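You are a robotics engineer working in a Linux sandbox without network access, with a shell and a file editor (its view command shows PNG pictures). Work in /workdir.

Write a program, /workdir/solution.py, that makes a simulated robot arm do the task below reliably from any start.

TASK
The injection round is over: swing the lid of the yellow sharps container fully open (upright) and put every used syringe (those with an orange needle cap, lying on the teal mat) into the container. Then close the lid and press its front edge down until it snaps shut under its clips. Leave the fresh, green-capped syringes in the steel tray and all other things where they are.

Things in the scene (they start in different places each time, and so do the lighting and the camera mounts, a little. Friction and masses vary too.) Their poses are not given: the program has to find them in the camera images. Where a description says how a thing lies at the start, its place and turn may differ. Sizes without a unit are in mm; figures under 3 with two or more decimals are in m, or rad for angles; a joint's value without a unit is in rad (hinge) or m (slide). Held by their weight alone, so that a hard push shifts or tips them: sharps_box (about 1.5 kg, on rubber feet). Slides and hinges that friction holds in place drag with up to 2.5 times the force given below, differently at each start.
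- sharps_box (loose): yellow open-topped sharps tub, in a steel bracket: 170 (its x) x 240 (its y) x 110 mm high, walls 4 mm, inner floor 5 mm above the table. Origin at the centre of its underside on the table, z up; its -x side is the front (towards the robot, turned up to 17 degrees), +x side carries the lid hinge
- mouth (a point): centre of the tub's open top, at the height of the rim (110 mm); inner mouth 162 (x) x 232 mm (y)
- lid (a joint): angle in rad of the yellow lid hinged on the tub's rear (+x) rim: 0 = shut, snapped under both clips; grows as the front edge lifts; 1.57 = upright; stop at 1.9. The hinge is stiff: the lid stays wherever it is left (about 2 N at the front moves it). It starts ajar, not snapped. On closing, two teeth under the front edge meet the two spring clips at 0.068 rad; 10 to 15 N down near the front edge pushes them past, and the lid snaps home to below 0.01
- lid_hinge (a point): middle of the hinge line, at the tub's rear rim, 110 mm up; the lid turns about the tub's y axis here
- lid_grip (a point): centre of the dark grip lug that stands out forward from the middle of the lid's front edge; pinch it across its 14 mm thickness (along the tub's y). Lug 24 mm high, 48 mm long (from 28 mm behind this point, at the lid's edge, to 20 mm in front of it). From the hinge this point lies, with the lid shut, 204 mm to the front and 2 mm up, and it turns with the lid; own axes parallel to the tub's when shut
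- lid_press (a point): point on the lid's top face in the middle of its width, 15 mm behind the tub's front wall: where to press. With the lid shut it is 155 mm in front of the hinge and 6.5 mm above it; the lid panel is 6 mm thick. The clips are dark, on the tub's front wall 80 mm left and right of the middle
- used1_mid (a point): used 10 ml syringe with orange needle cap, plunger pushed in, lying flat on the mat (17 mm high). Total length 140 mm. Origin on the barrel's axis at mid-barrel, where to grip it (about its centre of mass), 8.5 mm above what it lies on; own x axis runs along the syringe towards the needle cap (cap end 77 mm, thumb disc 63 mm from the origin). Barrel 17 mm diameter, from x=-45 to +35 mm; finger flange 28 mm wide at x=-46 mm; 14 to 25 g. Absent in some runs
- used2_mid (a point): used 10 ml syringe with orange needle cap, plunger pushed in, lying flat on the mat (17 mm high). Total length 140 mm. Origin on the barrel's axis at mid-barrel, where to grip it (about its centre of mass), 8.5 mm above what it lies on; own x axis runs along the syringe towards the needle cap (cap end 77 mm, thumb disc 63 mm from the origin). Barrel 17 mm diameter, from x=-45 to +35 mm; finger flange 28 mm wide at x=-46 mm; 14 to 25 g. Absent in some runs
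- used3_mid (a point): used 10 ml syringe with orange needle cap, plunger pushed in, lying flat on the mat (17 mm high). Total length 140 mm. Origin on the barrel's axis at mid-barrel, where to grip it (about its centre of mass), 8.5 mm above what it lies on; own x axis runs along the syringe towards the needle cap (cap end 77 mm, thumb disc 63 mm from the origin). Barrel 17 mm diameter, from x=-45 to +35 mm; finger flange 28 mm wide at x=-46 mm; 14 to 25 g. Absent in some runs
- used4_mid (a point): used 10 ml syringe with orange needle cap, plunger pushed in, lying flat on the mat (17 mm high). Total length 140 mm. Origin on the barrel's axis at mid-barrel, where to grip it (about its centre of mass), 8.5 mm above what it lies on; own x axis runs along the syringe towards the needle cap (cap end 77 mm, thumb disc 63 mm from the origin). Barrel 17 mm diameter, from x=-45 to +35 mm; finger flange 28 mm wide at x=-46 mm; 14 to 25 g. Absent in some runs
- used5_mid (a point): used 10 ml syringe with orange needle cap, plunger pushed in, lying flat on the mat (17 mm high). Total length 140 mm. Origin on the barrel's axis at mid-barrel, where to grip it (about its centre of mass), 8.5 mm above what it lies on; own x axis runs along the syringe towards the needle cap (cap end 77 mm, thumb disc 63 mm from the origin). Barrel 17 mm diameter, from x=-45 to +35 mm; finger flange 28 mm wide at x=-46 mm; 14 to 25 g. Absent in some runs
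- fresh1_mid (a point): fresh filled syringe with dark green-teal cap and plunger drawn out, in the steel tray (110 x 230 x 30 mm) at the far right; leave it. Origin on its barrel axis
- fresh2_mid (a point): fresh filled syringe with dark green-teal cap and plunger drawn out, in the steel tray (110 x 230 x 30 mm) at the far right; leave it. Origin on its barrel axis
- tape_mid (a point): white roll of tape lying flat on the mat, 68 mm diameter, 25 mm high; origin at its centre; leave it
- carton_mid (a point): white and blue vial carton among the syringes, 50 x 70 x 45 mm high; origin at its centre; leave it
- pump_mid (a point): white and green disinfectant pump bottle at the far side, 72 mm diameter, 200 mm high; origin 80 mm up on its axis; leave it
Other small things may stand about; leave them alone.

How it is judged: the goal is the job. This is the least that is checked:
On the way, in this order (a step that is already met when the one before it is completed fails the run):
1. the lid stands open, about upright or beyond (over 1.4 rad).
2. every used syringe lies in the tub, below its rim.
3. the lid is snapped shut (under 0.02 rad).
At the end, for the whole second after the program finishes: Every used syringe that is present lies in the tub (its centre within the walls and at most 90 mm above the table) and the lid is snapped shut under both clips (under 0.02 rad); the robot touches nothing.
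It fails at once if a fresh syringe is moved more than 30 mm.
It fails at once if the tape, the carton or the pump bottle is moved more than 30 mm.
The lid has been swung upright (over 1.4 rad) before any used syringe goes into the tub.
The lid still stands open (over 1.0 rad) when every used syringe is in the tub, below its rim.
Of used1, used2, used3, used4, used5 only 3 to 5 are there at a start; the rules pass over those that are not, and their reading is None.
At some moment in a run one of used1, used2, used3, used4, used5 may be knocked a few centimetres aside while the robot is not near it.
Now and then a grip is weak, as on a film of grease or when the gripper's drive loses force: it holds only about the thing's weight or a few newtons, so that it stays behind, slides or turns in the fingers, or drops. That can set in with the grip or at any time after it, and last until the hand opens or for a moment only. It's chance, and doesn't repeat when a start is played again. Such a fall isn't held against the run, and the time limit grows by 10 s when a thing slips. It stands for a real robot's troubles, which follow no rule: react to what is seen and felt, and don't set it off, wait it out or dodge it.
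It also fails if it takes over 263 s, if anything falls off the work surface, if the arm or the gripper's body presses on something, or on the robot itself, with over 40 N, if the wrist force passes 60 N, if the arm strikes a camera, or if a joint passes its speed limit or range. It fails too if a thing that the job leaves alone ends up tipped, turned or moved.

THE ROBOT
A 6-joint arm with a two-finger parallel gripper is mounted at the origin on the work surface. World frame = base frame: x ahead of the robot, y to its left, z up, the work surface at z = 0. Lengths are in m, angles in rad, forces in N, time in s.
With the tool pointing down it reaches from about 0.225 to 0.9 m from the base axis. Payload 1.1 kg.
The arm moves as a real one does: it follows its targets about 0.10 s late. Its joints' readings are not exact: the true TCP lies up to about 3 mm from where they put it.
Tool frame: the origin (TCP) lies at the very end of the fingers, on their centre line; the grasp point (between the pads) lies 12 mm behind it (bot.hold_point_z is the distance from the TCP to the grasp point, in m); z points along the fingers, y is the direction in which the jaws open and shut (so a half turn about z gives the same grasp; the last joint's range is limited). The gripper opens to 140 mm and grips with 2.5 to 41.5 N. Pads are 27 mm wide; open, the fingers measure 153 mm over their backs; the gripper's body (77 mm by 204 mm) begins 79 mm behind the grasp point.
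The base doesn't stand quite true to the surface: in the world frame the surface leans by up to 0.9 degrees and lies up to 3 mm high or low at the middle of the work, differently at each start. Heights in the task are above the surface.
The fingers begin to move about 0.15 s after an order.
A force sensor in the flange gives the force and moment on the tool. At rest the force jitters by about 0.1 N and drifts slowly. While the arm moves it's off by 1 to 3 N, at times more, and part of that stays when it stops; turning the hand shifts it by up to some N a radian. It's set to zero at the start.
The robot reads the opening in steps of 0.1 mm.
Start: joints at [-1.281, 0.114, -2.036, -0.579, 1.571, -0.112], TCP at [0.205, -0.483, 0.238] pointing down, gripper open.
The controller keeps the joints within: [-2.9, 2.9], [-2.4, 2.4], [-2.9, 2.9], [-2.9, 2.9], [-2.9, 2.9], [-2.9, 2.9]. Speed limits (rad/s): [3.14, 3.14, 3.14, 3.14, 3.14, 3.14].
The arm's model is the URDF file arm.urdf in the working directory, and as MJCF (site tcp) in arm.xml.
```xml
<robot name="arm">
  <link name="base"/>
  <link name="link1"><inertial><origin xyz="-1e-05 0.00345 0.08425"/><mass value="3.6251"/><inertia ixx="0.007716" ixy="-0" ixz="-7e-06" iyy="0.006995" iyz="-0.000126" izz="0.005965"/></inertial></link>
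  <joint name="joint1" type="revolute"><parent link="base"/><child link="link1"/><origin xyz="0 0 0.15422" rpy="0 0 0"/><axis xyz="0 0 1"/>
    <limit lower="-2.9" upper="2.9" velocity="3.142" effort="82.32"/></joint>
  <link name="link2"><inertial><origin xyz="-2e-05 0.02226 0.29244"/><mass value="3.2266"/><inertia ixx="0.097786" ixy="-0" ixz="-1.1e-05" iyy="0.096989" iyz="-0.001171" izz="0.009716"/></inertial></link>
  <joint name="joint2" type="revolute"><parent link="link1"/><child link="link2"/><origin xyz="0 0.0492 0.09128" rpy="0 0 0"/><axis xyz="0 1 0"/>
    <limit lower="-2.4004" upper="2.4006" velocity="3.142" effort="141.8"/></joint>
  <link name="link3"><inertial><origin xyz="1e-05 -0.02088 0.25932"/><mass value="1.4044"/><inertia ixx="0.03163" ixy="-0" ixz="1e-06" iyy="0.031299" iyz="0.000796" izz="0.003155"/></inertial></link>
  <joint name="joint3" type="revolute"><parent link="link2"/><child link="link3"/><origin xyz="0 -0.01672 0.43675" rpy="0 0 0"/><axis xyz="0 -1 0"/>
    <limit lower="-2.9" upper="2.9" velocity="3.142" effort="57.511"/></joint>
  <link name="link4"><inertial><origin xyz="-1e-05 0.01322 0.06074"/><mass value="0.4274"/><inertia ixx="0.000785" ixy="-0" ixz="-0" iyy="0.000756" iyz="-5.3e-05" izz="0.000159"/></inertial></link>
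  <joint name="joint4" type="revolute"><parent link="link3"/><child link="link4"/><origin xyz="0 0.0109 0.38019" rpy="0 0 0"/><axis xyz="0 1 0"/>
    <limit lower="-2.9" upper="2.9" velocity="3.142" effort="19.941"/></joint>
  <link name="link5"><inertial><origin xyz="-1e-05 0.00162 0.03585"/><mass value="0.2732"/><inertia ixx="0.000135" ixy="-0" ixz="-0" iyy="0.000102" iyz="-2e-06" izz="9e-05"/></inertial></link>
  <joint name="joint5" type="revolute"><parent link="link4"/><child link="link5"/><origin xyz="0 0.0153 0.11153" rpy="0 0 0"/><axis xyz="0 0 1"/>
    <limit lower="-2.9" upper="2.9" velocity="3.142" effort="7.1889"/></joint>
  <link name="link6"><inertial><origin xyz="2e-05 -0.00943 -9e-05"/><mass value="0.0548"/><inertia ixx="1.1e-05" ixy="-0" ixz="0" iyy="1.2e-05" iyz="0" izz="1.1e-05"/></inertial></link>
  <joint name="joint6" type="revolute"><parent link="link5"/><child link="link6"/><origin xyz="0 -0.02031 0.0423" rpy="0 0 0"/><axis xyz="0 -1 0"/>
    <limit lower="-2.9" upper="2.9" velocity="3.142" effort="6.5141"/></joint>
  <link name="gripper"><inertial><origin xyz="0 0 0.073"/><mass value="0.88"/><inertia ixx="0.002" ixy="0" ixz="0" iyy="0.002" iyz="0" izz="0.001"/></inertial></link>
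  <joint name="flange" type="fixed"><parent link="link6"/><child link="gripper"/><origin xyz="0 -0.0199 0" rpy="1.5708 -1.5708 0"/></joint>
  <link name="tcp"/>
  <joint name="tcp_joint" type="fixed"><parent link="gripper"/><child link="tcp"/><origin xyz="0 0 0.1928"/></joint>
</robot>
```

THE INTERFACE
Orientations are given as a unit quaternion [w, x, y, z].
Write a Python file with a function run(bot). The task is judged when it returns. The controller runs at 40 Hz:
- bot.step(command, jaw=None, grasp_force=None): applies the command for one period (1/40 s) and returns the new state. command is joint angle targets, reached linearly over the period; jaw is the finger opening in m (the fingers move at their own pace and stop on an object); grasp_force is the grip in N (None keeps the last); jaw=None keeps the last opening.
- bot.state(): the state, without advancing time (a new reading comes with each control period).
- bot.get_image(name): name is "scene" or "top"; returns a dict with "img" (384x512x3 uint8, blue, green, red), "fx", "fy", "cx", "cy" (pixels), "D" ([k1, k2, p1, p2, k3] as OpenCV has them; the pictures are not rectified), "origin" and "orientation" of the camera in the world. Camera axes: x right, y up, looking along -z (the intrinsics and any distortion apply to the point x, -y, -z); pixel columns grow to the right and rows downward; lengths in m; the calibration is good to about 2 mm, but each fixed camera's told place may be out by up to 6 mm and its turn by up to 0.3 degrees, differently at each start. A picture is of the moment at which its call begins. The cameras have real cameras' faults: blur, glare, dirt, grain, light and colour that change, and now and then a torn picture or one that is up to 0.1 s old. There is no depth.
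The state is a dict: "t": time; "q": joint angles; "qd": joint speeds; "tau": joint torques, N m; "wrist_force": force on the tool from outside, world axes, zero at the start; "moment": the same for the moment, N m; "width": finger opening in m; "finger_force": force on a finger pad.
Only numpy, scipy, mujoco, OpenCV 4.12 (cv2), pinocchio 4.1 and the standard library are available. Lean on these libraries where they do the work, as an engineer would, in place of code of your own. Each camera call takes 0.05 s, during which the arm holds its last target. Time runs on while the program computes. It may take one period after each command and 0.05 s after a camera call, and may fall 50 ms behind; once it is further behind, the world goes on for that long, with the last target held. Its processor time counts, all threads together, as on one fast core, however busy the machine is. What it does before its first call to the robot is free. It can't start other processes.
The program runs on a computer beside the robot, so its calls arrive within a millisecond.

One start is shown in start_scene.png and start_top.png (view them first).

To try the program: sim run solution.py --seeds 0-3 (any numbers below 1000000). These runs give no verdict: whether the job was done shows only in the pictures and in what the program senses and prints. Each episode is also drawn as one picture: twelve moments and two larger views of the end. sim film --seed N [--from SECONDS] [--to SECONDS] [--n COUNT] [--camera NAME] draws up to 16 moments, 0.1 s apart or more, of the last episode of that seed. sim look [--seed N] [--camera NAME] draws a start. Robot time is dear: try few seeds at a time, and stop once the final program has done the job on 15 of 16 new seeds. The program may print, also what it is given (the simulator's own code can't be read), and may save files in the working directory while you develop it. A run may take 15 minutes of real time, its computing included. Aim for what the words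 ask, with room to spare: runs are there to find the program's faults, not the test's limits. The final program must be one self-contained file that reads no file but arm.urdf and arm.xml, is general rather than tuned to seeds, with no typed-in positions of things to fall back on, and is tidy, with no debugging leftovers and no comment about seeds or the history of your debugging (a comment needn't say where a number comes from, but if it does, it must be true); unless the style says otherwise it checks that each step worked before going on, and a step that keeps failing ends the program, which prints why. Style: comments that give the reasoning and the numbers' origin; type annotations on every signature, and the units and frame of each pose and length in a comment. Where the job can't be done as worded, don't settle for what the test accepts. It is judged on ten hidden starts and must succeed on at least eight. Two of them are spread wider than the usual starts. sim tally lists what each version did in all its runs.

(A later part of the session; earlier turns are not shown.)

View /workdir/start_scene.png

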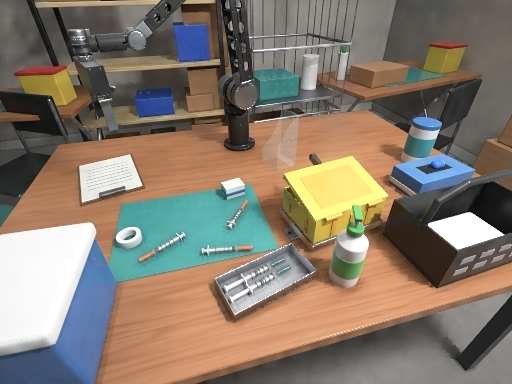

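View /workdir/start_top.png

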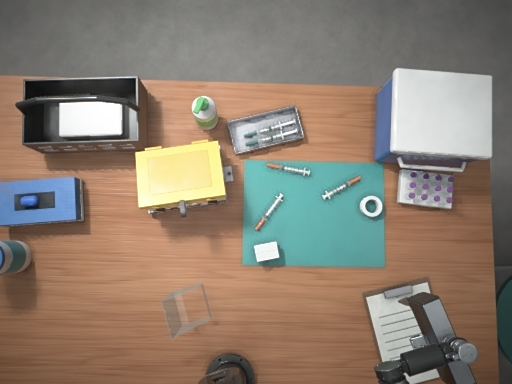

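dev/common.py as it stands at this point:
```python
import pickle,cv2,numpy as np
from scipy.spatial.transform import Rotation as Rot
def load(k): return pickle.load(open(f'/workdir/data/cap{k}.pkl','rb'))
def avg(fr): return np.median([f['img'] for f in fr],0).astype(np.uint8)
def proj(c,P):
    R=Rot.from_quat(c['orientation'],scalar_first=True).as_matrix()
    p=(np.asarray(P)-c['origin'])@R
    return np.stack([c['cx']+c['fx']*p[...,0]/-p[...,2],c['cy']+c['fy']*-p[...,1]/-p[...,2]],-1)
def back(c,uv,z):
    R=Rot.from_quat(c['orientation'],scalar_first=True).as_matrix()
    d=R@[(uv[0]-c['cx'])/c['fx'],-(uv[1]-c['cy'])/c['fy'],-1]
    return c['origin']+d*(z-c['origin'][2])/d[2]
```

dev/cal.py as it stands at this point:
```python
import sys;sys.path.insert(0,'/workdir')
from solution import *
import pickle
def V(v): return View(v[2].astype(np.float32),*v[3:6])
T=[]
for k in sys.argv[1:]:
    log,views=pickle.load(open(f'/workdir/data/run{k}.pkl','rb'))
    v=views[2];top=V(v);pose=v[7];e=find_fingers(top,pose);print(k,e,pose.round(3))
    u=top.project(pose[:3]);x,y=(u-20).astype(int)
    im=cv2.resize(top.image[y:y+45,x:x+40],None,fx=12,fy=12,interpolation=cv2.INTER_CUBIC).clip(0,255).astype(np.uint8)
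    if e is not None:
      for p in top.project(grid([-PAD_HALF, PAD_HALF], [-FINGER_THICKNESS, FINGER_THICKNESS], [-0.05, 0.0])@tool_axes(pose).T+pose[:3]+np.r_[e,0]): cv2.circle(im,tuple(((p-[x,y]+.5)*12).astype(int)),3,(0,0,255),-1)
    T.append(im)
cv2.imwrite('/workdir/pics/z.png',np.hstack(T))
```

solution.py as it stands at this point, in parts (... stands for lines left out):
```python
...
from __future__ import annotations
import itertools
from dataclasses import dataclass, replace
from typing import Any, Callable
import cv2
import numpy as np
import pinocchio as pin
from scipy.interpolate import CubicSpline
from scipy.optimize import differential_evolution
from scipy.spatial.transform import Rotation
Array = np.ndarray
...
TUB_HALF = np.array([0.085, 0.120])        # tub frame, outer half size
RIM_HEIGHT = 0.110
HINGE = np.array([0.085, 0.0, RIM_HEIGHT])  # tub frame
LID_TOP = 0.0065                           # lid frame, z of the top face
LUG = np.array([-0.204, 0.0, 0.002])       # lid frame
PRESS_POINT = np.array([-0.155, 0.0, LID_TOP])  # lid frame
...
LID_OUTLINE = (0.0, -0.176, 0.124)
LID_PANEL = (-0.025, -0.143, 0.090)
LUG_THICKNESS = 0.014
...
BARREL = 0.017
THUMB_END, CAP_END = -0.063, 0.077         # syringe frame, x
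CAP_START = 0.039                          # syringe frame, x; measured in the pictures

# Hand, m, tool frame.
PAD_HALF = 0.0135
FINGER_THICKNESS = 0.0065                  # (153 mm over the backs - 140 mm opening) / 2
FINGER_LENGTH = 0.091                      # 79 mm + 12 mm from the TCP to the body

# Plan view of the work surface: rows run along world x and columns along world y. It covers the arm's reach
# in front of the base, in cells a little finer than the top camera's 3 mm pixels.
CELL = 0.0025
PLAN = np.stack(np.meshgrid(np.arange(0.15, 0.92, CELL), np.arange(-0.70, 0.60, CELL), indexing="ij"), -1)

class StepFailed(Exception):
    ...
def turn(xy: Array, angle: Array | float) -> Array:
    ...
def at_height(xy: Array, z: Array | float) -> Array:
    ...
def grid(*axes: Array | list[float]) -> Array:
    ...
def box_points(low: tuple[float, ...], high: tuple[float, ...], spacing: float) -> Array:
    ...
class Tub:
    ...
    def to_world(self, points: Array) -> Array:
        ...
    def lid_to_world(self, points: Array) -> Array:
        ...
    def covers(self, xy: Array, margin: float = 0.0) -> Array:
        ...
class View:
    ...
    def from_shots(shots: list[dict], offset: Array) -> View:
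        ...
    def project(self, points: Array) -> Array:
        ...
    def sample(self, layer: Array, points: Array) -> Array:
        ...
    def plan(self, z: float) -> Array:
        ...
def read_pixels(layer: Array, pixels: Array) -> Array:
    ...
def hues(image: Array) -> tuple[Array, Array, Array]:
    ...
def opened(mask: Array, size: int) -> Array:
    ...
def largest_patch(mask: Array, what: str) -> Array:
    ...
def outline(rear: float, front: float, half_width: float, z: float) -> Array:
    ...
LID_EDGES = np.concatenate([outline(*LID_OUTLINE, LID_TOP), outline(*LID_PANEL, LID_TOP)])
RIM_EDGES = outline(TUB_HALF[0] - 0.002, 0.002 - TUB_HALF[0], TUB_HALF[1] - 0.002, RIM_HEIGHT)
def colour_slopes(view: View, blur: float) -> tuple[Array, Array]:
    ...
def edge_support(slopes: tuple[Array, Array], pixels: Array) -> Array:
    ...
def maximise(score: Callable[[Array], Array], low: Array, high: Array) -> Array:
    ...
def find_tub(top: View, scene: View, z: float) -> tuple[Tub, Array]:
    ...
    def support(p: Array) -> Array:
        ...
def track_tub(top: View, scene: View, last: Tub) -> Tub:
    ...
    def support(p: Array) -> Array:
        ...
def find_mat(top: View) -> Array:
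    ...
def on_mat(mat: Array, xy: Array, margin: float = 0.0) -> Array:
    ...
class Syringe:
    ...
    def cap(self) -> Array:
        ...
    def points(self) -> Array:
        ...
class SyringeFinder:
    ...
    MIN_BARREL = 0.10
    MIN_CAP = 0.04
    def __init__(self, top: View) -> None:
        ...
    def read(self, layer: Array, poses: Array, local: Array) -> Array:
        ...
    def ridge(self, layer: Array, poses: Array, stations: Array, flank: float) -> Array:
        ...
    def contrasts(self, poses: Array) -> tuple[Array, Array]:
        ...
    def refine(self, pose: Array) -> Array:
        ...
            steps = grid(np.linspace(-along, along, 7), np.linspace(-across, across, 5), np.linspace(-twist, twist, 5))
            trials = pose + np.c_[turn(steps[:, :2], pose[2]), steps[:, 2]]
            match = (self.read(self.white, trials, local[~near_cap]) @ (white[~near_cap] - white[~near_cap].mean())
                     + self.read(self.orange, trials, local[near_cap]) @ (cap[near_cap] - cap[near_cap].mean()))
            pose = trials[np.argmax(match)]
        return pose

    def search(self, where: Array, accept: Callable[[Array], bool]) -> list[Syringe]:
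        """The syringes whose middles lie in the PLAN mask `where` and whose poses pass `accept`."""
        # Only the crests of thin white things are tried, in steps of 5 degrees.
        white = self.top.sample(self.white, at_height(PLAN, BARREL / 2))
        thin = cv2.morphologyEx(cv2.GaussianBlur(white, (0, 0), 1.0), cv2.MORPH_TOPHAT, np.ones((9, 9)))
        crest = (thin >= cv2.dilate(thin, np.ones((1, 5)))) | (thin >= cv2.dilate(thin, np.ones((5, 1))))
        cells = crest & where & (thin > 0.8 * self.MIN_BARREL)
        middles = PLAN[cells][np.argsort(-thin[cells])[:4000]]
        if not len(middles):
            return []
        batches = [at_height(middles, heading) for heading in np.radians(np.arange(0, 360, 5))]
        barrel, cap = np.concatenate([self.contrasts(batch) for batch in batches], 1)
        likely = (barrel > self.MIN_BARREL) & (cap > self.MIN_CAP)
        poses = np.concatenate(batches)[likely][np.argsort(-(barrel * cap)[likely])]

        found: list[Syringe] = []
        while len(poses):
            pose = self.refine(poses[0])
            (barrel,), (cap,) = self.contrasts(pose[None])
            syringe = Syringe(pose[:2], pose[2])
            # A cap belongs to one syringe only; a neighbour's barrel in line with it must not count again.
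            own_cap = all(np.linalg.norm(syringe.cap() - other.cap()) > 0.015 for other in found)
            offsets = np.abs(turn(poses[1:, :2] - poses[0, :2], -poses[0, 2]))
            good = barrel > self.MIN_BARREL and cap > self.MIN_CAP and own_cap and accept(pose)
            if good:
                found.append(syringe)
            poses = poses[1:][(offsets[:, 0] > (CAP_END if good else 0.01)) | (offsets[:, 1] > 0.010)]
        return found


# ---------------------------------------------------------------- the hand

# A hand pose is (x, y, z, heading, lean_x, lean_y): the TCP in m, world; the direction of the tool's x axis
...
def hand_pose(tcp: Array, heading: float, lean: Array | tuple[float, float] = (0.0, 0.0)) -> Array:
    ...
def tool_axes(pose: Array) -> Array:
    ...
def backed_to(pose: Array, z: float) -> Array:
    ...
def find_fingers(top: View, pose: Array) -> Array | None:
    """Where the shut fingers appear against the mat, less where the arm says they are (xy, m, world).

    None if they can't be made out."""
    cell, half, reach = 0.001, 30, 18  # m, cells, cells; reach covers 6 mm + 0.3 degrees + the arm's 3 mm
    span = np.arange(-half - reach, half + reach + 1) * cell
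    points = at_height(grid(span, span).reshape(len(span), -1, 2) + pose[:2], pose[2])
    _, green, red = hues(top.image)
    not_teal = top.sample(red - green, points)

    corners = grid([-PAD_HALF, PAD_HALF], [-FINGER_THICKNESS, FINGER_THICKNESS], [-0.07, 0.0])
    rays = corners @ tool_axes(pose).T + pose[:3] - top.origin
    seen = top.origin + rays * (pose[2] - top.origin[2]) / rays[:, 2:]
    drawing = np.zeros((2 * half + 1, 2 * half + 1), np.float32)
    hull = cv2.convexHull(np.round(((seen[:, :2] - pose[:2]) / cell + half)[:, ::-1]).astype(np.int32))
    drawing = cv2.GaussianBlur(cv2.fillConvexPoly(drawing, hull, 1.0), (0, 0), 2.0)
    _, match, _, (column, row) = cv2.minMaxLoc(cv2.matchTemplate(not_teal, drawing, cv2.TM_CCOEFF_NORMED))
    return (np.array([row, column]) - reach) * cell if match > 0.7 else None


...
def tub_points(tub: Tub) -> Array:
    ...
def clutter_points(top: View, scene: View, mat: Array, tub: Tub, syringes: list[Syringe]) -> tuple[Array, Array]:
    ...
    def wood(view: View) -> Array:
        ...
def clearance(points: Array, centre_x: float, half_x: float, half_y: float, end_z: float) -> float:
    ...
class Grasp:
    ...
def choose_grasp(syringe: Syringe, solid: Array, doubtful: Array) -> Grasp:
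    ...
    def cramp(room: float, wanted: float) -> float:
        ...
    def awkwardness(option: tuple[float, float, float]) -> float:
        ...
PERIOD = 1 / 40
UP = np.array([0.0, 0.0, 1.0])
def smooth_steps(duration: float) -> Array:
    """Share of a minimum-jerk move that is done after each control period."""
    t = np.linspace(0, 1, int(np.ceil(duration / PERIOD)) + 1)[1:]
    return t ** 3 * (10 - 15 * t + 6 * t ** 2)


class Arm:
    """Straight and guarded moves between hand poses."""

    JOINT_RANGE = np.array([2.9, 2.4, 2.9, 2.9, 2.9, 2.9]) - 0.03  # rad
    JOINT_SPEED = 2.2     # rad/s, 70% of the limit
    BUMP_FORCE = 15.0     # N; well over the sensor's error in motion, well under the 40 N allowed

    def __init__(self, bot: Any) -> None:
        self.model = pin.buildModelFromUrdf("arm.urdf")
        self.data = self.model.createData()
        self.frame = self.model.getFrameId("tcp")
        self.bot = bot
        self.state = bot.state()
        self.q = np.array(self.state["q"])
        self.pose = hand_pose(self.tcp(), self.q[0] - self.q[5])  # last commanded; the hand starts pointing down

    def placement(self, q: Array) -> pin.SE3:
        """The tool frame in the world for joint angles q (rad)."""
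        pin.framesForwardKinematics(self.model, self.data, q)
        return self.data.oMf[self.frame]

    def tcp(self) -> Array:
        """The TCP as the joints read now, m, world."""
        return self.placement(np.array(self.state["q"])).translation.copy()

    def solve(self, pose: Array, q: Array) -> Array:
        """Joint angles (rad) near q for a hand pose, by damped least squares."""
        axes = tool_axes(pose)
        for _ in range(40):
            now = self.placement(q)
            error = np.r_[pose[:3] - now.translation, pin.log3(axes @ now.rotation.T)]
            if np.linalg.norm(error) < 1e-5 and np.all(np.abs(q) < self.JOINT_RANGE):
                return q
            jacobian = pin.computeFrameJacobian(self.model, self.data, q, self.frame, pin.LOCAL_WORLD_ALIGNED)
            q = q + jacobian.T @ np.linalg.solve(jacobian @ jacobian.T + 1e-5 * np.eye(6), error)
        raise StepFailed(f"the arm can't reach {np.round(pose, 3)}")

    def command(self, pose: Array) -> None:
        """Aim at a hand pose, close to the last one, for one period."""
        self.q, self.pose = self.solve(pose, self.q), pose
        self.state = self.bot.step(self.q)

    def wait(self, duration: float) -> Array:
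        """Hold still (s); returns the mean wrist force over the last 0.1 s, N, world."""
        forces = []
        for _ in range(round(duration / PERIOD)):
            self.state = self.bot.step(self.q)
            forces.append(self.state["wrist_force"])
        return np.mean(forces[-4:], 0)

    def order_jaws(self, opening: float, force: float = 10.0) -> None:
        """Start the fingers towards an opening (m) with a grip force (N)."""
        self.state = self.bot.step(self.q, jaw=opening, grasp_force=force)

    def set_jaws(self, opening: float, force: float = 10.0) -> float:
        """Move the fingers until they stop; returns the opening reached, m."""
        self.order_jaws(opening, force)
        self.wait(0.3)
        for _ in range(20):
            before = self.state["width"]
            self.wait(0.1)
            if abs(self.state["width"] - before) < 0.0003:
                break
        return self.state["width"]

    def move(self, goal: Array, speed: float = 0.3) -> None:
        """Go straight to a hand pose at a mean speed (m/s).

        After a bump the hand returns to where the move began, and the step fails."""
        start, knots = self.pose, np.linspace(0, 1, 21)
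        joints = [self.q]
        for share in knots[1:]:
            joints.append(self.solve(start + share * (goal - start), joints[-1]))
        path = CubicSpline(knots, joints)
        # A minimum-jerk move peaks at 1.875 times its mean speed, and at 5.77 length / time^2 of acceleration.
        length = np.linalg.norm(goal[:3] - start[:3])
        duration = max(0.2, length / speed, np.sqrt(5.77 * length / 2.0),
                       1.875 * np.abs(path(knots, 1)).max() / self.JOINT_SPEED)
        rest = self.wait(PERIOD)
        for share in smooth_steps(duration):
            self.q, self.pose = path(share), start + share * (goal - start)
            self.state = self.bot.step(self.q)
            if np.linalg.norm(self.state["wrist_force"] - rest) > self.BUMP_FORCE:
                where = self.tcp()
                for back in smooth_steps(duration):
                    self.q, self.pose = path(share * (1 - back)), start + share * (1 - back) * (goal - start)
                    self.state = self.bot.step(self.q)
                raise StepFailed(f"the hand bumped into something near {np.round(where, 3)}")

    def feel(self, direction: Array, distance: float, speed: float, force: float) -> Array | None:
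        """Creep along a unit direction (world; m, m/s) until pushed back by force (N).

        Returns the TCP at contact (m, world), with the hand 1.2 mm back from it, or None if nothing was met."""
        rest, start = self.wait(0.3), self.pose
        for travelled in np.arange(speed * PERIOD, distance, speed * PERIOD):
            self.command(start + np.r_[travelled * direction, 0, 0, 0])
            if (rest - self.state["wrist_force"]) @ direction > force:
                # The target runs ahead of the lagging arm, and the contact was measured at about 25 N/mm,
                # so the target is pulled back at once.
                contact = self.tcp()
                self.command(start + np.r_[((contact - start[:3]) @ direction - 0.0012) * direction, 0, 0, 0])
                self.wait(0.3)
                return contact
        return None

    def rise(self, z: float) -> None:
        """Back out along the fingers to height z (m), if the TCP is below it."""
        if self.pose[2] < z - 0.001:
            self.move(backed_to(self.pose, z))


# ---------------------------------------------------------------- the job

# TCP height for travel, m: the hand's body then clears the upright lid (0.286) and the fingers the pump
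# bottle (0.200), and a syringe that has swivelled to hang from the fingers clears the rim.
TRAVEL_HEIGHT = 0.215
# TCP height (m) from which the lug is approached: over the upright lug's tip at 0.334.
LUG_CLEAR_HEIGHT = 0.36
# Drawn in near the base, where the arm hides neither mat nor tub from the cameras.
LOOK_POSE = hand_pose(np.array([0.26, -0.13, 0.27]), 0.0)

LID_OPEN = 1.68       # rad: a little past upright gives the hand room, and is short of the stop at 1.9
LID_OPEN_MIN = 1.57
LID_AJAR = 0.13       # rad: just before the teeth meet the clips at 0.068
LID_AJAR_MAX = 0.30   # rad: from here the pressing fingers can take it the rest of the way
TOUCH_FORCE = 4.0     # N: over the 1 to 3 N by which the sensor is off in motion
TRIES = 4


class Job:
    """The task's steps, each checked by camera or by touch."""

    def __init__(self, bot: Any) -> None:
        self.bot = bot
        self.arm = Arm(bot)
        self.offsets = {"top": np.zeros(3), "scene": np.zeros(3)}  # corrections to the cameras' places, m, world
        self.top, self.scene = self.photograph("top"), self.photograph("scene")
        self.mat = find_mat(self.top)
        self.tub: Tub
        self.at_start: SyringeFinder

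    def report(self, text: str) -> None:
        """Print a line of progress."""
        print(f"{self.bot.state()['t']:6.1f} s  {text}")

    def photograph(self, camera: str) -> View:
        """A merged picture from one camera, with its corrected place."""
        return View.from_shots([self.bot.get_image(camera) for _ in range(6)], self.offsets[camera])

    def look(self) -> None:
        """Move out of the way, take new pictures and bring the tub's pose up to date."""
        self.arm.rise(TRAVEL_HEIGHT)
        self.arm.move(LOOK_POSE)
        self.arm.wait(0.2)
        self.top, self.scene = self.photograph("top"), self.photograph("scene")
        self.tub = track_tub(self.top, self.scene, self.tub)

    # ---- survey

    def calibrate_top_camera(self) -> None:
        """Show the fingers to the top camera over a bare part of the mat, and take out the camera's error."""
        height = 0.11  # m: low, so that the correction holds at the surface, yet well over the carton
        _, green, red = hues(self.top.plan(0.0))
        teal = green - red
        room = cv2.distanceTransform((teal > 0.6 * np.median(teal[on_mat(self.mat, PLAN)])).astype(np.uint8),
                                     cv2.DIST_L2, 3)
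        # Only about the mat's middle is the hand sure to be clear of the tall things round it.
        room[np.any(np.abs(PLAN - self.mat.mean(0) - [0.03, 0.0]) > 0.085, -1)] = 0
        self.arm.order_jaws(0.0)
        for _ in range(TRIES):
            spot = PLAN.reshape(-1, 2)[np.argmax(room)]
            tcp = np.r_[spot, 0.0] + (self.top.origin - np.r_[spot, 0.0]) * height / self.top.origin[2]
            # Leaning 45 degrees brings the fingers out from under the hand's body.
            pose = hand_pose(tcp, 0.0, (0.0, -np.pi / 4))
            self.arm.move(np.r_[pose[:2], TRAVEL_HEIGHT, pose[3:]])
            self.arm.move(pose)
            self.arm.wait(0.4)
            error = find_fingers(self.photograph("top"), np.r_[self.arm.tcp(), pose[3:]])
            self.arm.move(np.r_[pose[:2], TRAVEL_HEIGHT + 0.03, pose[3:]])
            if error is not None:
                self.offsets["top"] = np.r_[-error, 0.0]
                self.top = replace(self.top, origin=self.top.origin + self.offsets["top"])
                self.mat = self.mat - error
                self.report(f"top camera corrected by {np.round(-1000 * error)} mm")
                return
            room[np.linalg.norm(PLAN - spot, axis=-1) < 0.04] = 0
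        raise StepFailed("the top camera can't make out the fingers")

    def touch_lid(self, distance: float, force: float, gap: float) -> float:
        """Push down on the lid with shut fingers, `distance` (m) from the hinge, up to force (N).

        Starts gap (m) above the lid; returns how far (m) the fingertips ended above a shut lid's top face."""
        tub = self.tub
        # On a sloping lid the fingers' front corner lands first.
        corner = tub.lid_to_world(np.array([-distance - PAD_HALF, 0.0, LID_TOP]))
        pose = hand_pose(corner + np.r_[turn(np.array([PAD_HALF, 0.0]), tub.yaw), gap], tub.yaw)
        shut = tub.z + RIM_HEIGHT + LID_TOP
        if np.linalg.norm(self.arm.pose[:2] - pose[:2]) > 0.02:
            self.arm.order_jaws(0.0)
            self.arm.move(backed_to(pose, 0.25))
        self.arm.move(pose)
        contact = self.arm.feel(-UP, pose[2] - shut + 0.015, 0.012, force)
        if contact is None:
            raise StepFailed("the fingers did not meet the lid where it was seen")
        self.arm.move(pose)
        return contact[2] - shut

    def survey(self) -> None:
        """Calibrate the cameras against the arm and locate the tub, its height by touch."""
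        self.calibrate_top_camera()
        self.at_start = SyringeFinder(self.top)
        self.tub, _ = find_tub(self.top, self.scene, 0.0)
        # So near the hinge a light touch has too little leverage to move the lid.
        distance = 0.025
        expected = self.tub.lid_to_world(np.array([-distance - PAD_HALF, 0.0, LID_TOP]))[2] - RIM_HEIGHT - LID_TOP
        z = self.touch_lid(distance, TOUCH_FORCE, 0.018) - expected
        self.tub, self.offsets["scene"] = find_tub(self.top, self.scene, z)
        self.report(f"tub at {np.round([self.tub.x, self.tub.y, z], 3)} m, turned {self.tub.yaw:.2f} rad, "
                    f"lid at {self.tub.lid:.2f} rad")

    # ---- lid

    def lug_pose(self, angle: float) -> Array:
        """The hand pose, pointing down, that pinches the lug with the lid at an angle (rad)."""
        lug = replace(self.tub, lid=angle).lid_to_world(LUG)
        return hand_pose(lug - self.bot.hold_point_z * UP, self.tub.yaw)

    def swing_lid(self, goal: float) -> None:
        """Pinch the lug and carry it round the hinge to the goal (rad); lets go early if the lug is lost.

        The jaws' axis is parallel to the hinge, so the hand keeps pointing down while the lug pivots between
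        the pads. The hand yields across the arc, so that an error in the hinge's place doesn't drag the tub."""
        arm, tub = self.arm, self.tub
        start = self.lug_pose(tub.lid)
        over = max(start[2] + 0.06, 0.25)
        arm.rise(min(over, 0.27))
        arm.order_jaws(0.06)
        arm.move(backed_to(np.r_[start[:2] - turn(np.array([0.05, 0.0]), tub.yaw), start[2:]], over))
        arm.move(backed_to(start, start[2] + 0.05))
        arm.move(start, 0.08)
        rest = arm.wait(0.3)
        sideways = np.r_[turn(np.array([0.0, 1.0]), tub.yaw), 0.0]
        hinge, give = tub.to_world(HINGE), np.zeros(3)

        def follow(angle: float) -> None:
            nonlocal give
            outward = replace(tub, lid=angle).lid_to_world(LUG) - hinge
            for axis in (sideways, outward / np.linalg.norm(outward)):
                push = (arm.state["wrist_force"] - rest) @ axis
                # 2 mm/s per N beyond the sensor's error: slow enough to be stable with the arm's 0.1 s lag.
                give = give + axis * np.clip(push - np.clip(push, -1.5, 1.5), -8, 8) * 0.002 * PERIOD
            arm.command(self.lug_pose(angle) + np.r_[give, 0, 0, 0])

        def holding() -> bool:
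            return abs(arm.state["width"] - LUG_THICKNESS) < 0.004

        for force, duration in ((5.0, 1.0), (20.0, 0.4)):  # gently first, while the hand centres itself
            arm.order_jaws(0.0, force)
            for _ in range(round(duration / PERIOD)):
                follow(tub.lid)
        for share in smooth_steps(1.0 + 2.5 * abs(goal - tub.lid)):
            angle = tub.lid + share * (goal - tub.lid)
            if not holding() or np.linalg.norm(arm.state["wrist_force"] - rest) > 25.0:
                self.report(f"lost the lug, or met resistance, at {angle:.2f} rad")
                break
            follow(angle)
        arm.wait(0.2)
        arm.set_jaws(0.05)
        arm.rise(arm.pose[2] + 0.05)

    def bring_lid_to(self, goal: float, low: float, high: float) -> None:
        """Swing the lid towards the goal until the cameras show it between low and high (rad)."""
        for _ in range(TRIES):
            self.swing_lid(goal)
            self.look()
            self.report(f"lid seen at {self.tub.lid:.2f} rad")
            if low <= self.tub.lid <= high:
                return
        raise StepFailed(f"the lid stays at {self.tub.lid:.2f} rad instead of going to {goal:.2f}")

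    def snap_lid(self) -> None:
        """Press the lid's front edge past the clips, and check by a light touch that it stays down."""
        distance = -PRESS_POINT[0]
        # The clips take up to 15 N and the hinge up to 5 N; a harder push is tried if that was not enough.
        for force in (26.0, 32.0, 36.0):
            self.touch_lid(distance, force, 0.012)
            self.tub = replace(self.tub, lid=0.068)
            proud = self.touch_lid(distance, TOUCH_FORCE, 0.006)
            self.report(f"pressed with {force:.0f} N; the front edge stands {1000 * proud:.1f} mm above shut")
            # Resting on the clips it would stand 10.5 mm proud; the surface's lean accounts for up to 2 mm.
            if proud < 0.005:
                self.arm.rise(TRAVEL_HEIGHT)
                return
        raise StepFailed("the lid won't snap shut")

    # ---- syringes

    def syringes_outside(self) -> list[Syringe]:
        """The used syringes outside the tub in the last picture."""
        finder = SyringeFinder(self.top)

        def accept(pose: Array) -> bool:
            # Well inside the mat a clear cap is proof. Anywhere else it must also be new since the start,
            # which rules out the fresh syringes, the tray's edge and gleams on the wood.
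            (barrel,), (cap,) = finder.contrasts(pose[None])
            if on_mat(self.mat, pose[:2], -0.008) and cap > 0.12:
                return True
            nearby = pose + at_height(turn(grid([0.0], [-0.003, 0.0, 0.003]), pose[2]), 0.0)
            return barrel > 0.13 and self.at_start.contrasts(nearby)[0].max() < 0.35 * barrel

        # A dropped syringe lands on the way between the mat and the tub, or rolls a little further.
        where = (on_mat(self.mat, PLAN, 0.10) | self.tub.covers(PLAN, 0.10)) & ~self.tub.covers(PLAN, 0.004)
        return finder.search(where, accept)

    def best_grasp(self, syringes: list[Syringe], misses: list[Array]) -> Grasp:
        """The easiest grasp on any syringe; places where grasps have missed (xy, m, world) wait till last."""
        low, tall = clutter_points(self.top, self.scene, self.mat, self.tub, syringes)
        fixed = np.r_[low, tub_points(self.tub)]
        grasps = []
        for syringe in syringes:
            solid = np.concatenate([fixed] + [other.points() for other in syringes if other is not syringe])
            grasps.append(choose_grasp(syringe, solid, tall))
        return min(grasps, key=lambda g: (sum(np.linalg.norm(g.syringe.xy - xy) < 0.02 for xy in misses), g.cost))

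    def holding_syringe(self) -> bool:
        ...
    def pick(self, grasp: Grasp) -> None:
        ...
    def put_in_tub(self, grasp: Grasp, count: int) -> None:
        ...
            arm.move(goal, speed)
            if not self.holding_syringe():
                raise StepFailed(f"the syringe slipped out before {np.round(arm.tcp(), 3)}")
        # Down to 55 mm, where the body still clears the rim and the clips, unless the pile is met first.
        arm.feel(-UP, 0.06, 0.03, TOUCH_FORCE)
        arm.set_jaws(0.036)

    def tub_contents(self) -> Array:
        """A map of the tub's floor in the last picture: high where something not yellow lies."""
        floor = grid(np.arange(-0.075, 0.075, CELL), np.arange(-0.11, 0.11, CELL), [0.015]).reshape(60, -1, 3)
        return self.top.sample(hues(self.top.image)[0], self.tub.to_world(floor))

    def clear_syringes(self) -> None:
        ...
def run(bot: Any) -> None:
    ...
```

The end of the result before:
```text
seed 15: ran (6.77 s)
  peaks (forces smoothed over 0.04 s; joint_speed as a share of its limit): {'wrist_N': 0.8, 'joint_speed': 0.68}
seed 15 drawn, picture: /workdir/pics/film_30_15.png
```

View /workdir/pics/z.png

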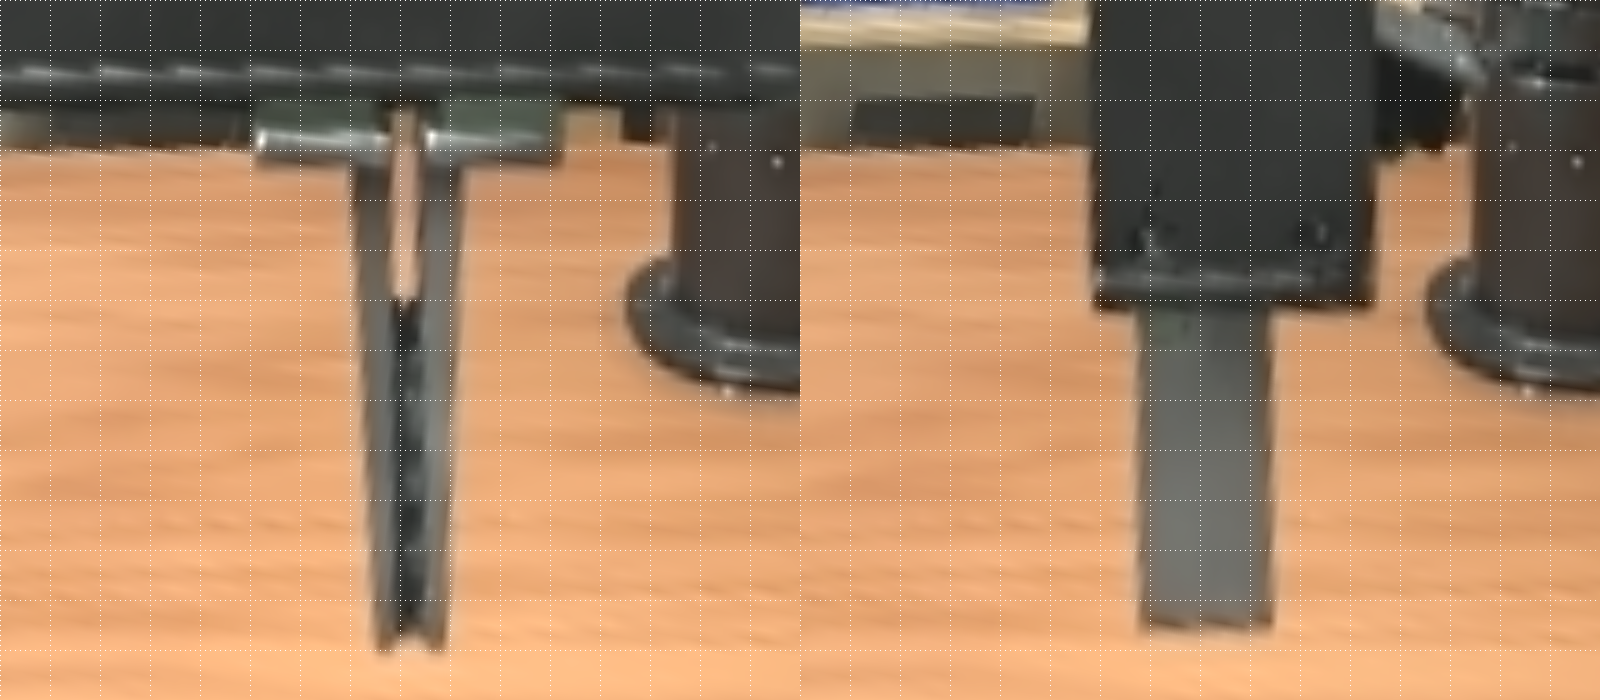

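```bash
cd /workdir; cat > dev/ed.py <<'E'
s=open('/workdir/solution.py').read()
def rep(a,b):
    global s
    assert s.count(a)==1,(s.count(a),a)
    s=s.replace(a,b)
def between(a,b,new):
    global s
    i=s.index(a);j=s.index(b,i);s=s[:i]+new+s[j:]
def save(): open('/workdir/solution.py','w').write(s)
E
cd dev; python3 - <<'E'
from ed import *
rep("FINGER_LENGTH =","FINGER_TAPER = 0.05                        # thickness gained per length, measured in the pictures\nFINGER_LENGTH =")
between("    cell, half, reach = 0.001","    rays = corners",'''    cell, half, reach = 0.0005, 40, 36  # m, cells, cells; reach covers 6 mm + 0.3 degrees + the arm's 3 mm
    span = np.arange(-half - reach, half + reach + 1) * cell
    patch = top.sample(top.image, at_height(grid(span, span).reshape(len(span), -1, 2) + pose[:2], pose[2]))
    # The fingers are grey, from near black to gleaming, so they are marked by their loss of teal. The measure
    # is linear in the colours, which keeps a blurred edge in its place.
    not_teal = patch[..., 2] - patch[..., 1]

    corners = grid([-PAD_HALF, PAD_HALF], [-1.0, 1.0], [-0.07, 0.0])  # tool frame
    corners[:, 1] *= FINGER_THICKNESS - FINGER_TAPER * corners[:, 2]
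''')
rep("1.0), (0, 0), 2.0)","1.0), (0, 0), 4.0)")
between("    def snap_lid","    # ---- syringes",'''    def snap_lid(self) -> None:
        """Press the lid's front edge past the clips, and check by light touches that it stays level."""
        front, rear = -PRESS_POINT[0], 0.025  # m from the hinge
        # The clips take up to 15 N and the hinge up to 5 N; a harder push is tried if that was not enough.
        for force in (25.0, 30.0, 35.0):
            self.touch_lid(front, force, 0.012)
            self.tub = replace(self.tub, lid=LID_ON_CLIPS)
            angle = (self.touch_lid(front, TOUCH_FORCE, 0.008) - self.touch_lid(rear, TOUCH_FORCE, 0.012)) / (front - rear)
            self.report(f"pressed with {force:.0f} N; the lid slopes by {angle:.3f} rad")
            # The lid either snaps home or springs back onto the clips; the surface's lean adds up to 0.016 rad.
            if angle < LID_ON_CLIPS / 2:
                self.arm.rise(TRAVEL_HEIGHT)
                return
        raise StepFailed("the lid won't snap shut")

''')
rep("LID_AJAR = 0.13       # rad: just before the teeth meet the clips at 0.068","LID_ON_CLIPS = 0.068  # rad\nLID_AJAR = 0.14       # rad: safely short of the clips, which the lug's pinch is not meant to overcome")
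rep("            self.arm.move(backed_to(pose, 0.25))\n","            self.arm.move(backed_to(pose, max(self.arm.pose[2], pose[2] + 0.01)))\n")
save()
E
cd ..; python3 dev/cal.py 0 37787 62095 45819
```

View /workdir/pics/z.png

```text
0 [-0.0005  0.004 ] [ 0.556 -0.234  0.11   0.     0.    -0.785]
37787 [0.004 0.004] [ 0.615 -0.169  0.11   0.     0.    -0.785]
62095 [ 0.     -0.0015] [ 0.484 -0.318  0.11   0.     0.    -0.785]
45819 [-0.0105  0.    ] [ 0.59  -0.195  0.11   0.     0.    -0.785]
```

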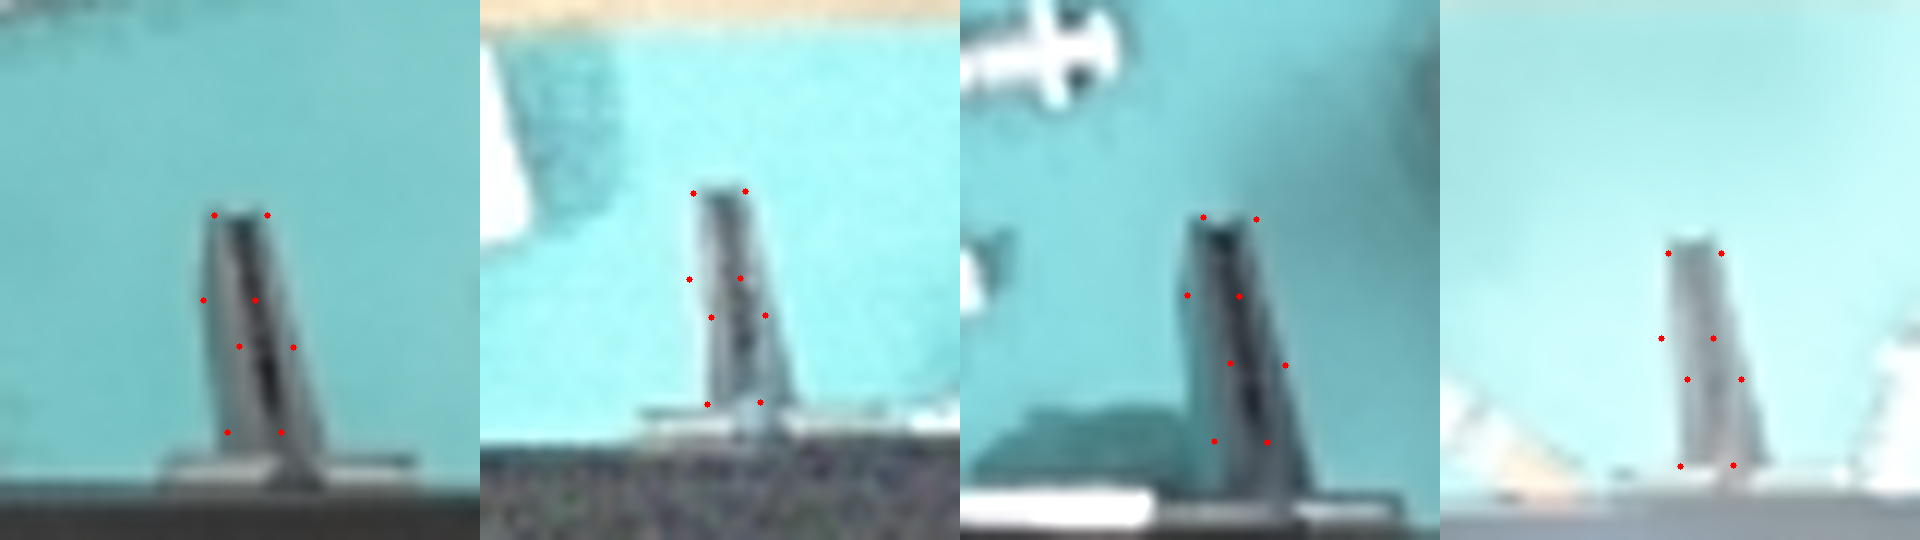

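```bash
cd /workdir/dev; python3 - <<'E'
from ed import *
rep('''marked by their loss of teal. The measure
    # is linear in the colours, which keeps a blurred edge in its place.
    not_teal = patch[..., 2] - patch[..., 1]''','''marked by their loss of teal, and a little by
    # darkness, as their sides mirror the mat. A measure linear in the colours keeps a blurred edge in its place.
    not_teal = patch[..., 2] - 1.3 * patch[..., 1]''')
rep("arm.rise(arm.pose[2] + 0.05)","arm.rise(arm.pose[2] + 0.06)")
rep("        arm.rise(min(over, 0.27))\n","")
between("# TCP height (m) from which the lug","# Drawn in near","")
rep('''            self.swing_lid(goal)
''','''            try:
                self.swing_lid(goal)
            except StepFailed as failure:
                self.report(str(failure))
''')
between("    def syringes_outside","    def best_grasp",'''    def syringes_outside(self, expected: int) -> list[Syringe]:
        """The used syringes outside the tub in the last picture, of which there should be `expected`."""
        finder = SyringeFinder(self.top)
        found = finder.on_the_mat(self.mat)
        if len(found) >= expected:
            return found

        def is_stray(pose: Array) -> bool:
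            # Off the mat the cap is faint, so a stray must also be new since the start. That rules out
            # the fresh syringes, the tray's edge and gleams on the wood.
            nearby = pose + at_height(turn(grid([0.0], [-0.003, 0.0, 0.003]), pose[2]), 0.0)
            return self.at_start.contrasts(nearby)[0].max() < 0.4 * finder.contrasts(pose[None])[0][0]

        # One that was knocked or dropped lies round the mat or the tub.
        where = (on_mat(self.mat, PLAN, 0.12) | self.tub.covers(PLAN, 0.12)) & ~self.tub.covers(PLAN, 0.004)
        return finder.search(where, is_stray, found)[:expected]

''')
rep('''accept: Callable[[Array], bool]) -> list[Syringe]:
        """The syringes whose middles lie in the PLAN mask `where` and whose poses pass `accept`."""''','''accept: Callable[[Array], bool], known: list[Syringe]) -> list[Syringe]:
        """The known syringes, then, clearest first, others in the PLAN mask `where` whose poses pass `accept`."""''')
rep("            return []\n","            return known\n")
rep("found: list[Syringe] = []","found = list(known)")
rep('''(offsets[:, 1] > 0.010)]
        return found
''','''(offsets[:, 1] > 0.010)]
        return found

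    def on_the_mat(self, mat: Array) -> list[Syringe]:
        """The syringes with a clear orange cap whose middles lie within the mat's corners (m, world)."""
        return self.search(on_mat(mat, PLAN, -0.01), lambda pose: self.contrasts(pose[None])[1][0] > 0.11, [])
''')
between("    def tub_contents","def run(",'''    def tub_gained(self, earlier: View) -> bool:
        """Whether something white or orange has appeared on the tub's yellow floor since an earlier picture."""
        floor = grid(np.linspace(-0.075, 0.075, 60), np.linspace(-0.11, 0.11, 88), [0.015])  # tub frame, about CELL apart
        floor = self.tub.to_world(floor.reshape(60, 88, 3))
        now, before = (view.sample(cv2.merge(hues(view.image)), floor) for view in (self.top, earlier))
        change = (now - before)[..., 0] - (now - before)[..., 1]  # both colours have more blue, for their green
        change -= cv2.blur(change, (21, 21))                      # light and glare change broadly, a syringe is thin
        return bool(np.sum(change > 0.08) * CELL ** 2 > 4e-4)     # m^2, a fifth of a syringe's outline

    def transfer(self, grasp: Grasp, count: int) -> bool:
        """Try to move one syringe into the tub, which holds `count`, and look again; whether it is in."""
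        before, picked = self.top, False
        try:
            self.pick(grasp)
            picked = True
            self.put_in_tub(grasp, count)
        except StepFailed as failure:
            self.report(str(failure))
            self.arm.set_jaws(grasp.opening)
            self.look()
            return picked and self.tub_gained(before)  # one that slips may well fall into the tub
        self.look()
        return True

    def clear_syringes(self) -> None:
        """Put syringes in the tub, looking afresh before each, until all are accounted for and the mat is bare."""
        total, delivered, blank_looks = len(self.at_start.on_the_mat(self.mat)), 0, 0
        self.report(f"{total} used syringes at the start")
        misses: list[Array] = []
        while True:
            syringes = self.syringes_outside(total - delivered)
            if not syringes:
                # The light changes, so one empty picture is not trusted.
                blank_looks += 1
                if blank_looks >= 2 and delivered >= max(total, 1):
                    break
                if blank_looks > TRIES:
                    raise StepFailed(f"{delivered} of {total} used syringes are in the tub and no other can be seen")
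                self.look()
                continue
            blank_looks = 0
            if len(misses) >= 2 * TRIES:
                raise StepFailed(f"{len(misses)} tries have failed, with {len(syringes)} used syringe(s) still outside")
            if self.tub.lid < LID_OPEN_MIN - 0.04:
                self.bring_lid_to(LID_OPEN, LID_OPEN_MIN, np.inf)
                continue
            grasp = self.best_grasp(syringes, misses)
            self.report(f"{len(syringes)} outside; taking the one at {np.round(grasp.syringe.xy, 3)} m, jaws "
                        f"{1000 * grasp.opening:.0f} mm, lean {np.degrees([grasp.roll, grasp.pitch]).round()} degrees")
            if self.transfer(grasp, delivered):
                delivered += 1
            else:
                misses.append(grasp.syringe.xy)
        self.report(f"{delivered} syringes put in the tub, none left outside")


''')
save()
E
cd ..; python3 dev/cal.py 0 37787 62095 45819
cat > dev/gain.py <<'E'
import sys;sys.path.insert(0,'/workdir')
from solution import *
import pickle
def V(v): return View(v[2].astype(np.float32),*v[3:6])
for k in sys.argv[1:]:
    log,views=pickle.load(open(f'/workdir/data/run{k}.pkl','rb'))
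    T=[v for v in views[3:] if v[0]=='top'];o=[]
    for a,b in zip(T,T[1:]):
        tub=Tub(**b[6]);floor=tub.to_world(grid(np.linspace(-0.075, 0.075, 60), np.linspace(-0.11, 0.11, 88), [0.015]).reshape(60,88,3))
        now,before=(v.sample(cv2.merge(hues(v.image)),floor) for v in(V(b),V(a)))
        c=(now-before)[...,0]-(now-before)[...,1];c-=cv2.blur(c,(21,21));o.append((round(b[1]),round(float(np.sum(c>.08)*CELL**2*1e4),1)))
    print(k,o)
E
python3 dev/gain.py 0 37787 62095 45819
cat > dev/t2.py <<'E'
from common import *
import sys;sys.path.insert(0,'/workdir')
from solution import *
true=[5,5,4,3,4,3,3,4,3,3,4,3,5,3,3,3,3,4,3,3,3,3,3,5]
for k in range(24):
    d=load(k);top=View.from_shots(d['top'],np.zeros(3));sc=View.from_shots(d['scene'],np.zeros(3))
    tub,sh=find_tub(top,sc,0.);mat=find_mat(top);S=SyringeFinder(top).on_the_mat(mat);sc=replace(sc,origin=sc.origin+sh)
    t2=track_tub(top,sc,tub)
    low,tall=clutter_points(top,sc,mat,tub,S);fx=np.r_[low,tub_points(replace(tub,lid=1.68))]
    G=[choose_grasp(s,np.concatenate([fx]+[o.points() for o in S if o is not s]),tall) for s in S]
    print(k,np.round([tub.x,tub.y,tub.yaw,tub.lid,t2.lid],3),len(S)==true[k],[(int(g.opening*1e3),round(np.degrees(g.roll)),round(np.degrees(g.pitch)),round(float(g.cost),1)) for g in G])
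E
python3 dev/t2.py
```

```text
0 [-0.0005  0.0045] [ 0.556 -0.234  0.11   0.     0.    -0.785]
37787 [0.0045 0.0035] [ 0.615 -0.169  0.11   0.     0.    -0.785]
62095 [-0.0005 -0.001 ] [ 0.484 -0.318  0.11   0.     0.    -0.785]
45819 [-0.0085  0.    ] [ 0.59  -0.195  0.11   0.     0.    -0.785]
0 [(31, 0.0), (39, 0.0), (49, 0.0), (67, 16.1), (86, 17.4), (95, 0.0), (103, 0.0), (113, 0.0), (122, 0.0), (130, 0.0)]
37787 [(40, 11.4), (57, 14.7), (75, 10.3), (88, 26.1)]
62095 [(40, 19.4), (57, 13.2), (76, 23.3), (94, 11.5), (107, 20.2)]
45819 [(33, 0.0), (51, 13.8), (69, 14.4), (87, 5.3), (100, 4.9)]
0 [ 0.489  0.176 -0.293  0.411  0.412] True [(44, 0, 0, 0.1), (44, 0, 0, 0.0), (44, 0, 0, 0.1), (44, 0, 0, 0.1), (44, 0, 0, 0.1)]
1 [0.523 0.254 0.27  0.217 0.218] True [(36, 0, 0, 0.3), (44, 0, 0, 0.0), (44, 0, 0, 0.0), (44, 0, 0, 0.1), (44, 0, 0, 0.0)]
2 [ 0.47   0.218 -0.243  0.306  0.308] True [(44, 0, 0, 0.1), (44, 21, 0, 2.2), (44, 0, 0, 0.0), (44, 0, 0, 0.0)]
3 [0.543 0.196 0.05  0.102 0.102] True [(44, 0, 0, 0.0), (44, 0, 0, 0.0), (44, 0, 0, 0.1)]
4 [ 0.537  0.236 -0.258  0.316  0.318] True [(44, 0, 0, 0.1), (44, 0, 0, 0.0), (44, 0, 0, 0.0), (44, 0, 0, 0.0)]
5 [ 0.472  0.194 -0.24   0.358  0.36 ] True [(36, 0, 0, 0.5), (44, 0, 0, 0.0), (44, 0, 0, 0.0)]
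6 [0.569 0.147 0.098 0.324 0.322] True [(44, 0, 0, 0.1), (44, 0, 0, 0.0), (44, 0, 0, 0.3)]
7 [ 0.512  0.261 -0.161  0.194  0.196] True [(44, 0, 0, 0.0), (44, 0, 0, 0.0), (44, 0, 0, 0.0), (44, 0, 0, 0.1)]
8 [0.608 0.171 0.172 0.41  0.414] True [(44, 0, 0, 0.0), (44, 0, 0, 0.1), (44, 8, 0, 0.4)]
9 [0.581 0.171 0.165 0.357 0.357] True [(44, 0, 0, 0.0), (44, 0, 0, 0.1), (44, 0, 0, 0.0)]
10 [ 0.567  0.116 -0.212  0.292  0.292] True [(44, 0, 0, 0.0), (44, -27, 0, 3.6), (44, 0, 0, 0.1), (44, 0, 0, 0.0)]
11 [ 0.561  0.132 -0.277  0.145  0.144] True [(44, 8, -12, 1.1), (44, 0, 0, 0.0), (44, 0, 0, 0.1)]
12 [ 0.542  0.217 -0.188  0.192  0.194] True [(44, 0, 0, 0.0), (44, 0, 0, 0.0), (44, 0, 0, 0.1), (44, 0, 0, 0.0), (44, 0, 12, 0.8)]
13 [ 0.581  0.212 -0.14   0.119  0.118] True [(44, 0, 0, 0.0), (44, 0, 0, 0.0), (44, 0, 0, 0.1)]
14 [0.522 0.167 0.214 0.31  0.311] True [(44, 0, 0, 0.0), (44, 0, 0, 0.1), (44, 0, 0, 0.1)]
15 [ 0.492  0.312 -0.272  0.292  0.295] True [(44, 0, 0, 0.1), (44, 0, 0, 0.0), (44, 0, 0, 0.0)]
16 [ 0.508  0.283 -0.092  0.319  0.32 ] True [(44, 0, 0, 0.0), (44, 0, 0, 0.0), (44, 15, 0, 1.1)]
17 [ 0.554  0.22  -0.072  0.182  0.181] True [(44, 0, 0, 0.0), (44, 0, 0, 0.1), (44, 0, 0, 0.1), (44, 0, 0, 0.0)]
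18 [ 0.492  0.238 -0.242  0.443  0.444] True [(44, 0, 0, 0.1), (44, 0, 0, 0.0), (44, 0, 0, 0.0)]
19 [ 0.507  0.218 -0.256  0.195  0.195] True [(44, 0, 0, 0.0), (44, 0, 0, 0.0), (36, 0, 0, 0.3)]
20 [0.492 0.27  0.006 0.217 0.22 ] True [(36, 0, 0, 0.4), (44, 0, 0, 0.0), (44, 0, 0, 0.1)]
21 [ 0.51   0.303 -0.276  0.157  0.158] True [(44, 0, 0, 0.1), (44, 0, 0, 0.1), (44, 8, 0, 0.6)]
22 [0.594 0.212 0.086 0.249 0.253] True [(44, 0, 0, 0.0), (44, 8, 0, 0.3), (44, 0, 0, 0.0)]
23 [0.57  0.156 0.175 0.261 0.26 ] True [(44, 0, 0, 0.1), (44, 0, 0, 0.0), (44, 0, 0, 0.0), (44, 0, 0, 0.0), (44, 0, 0, 0.1)]
```

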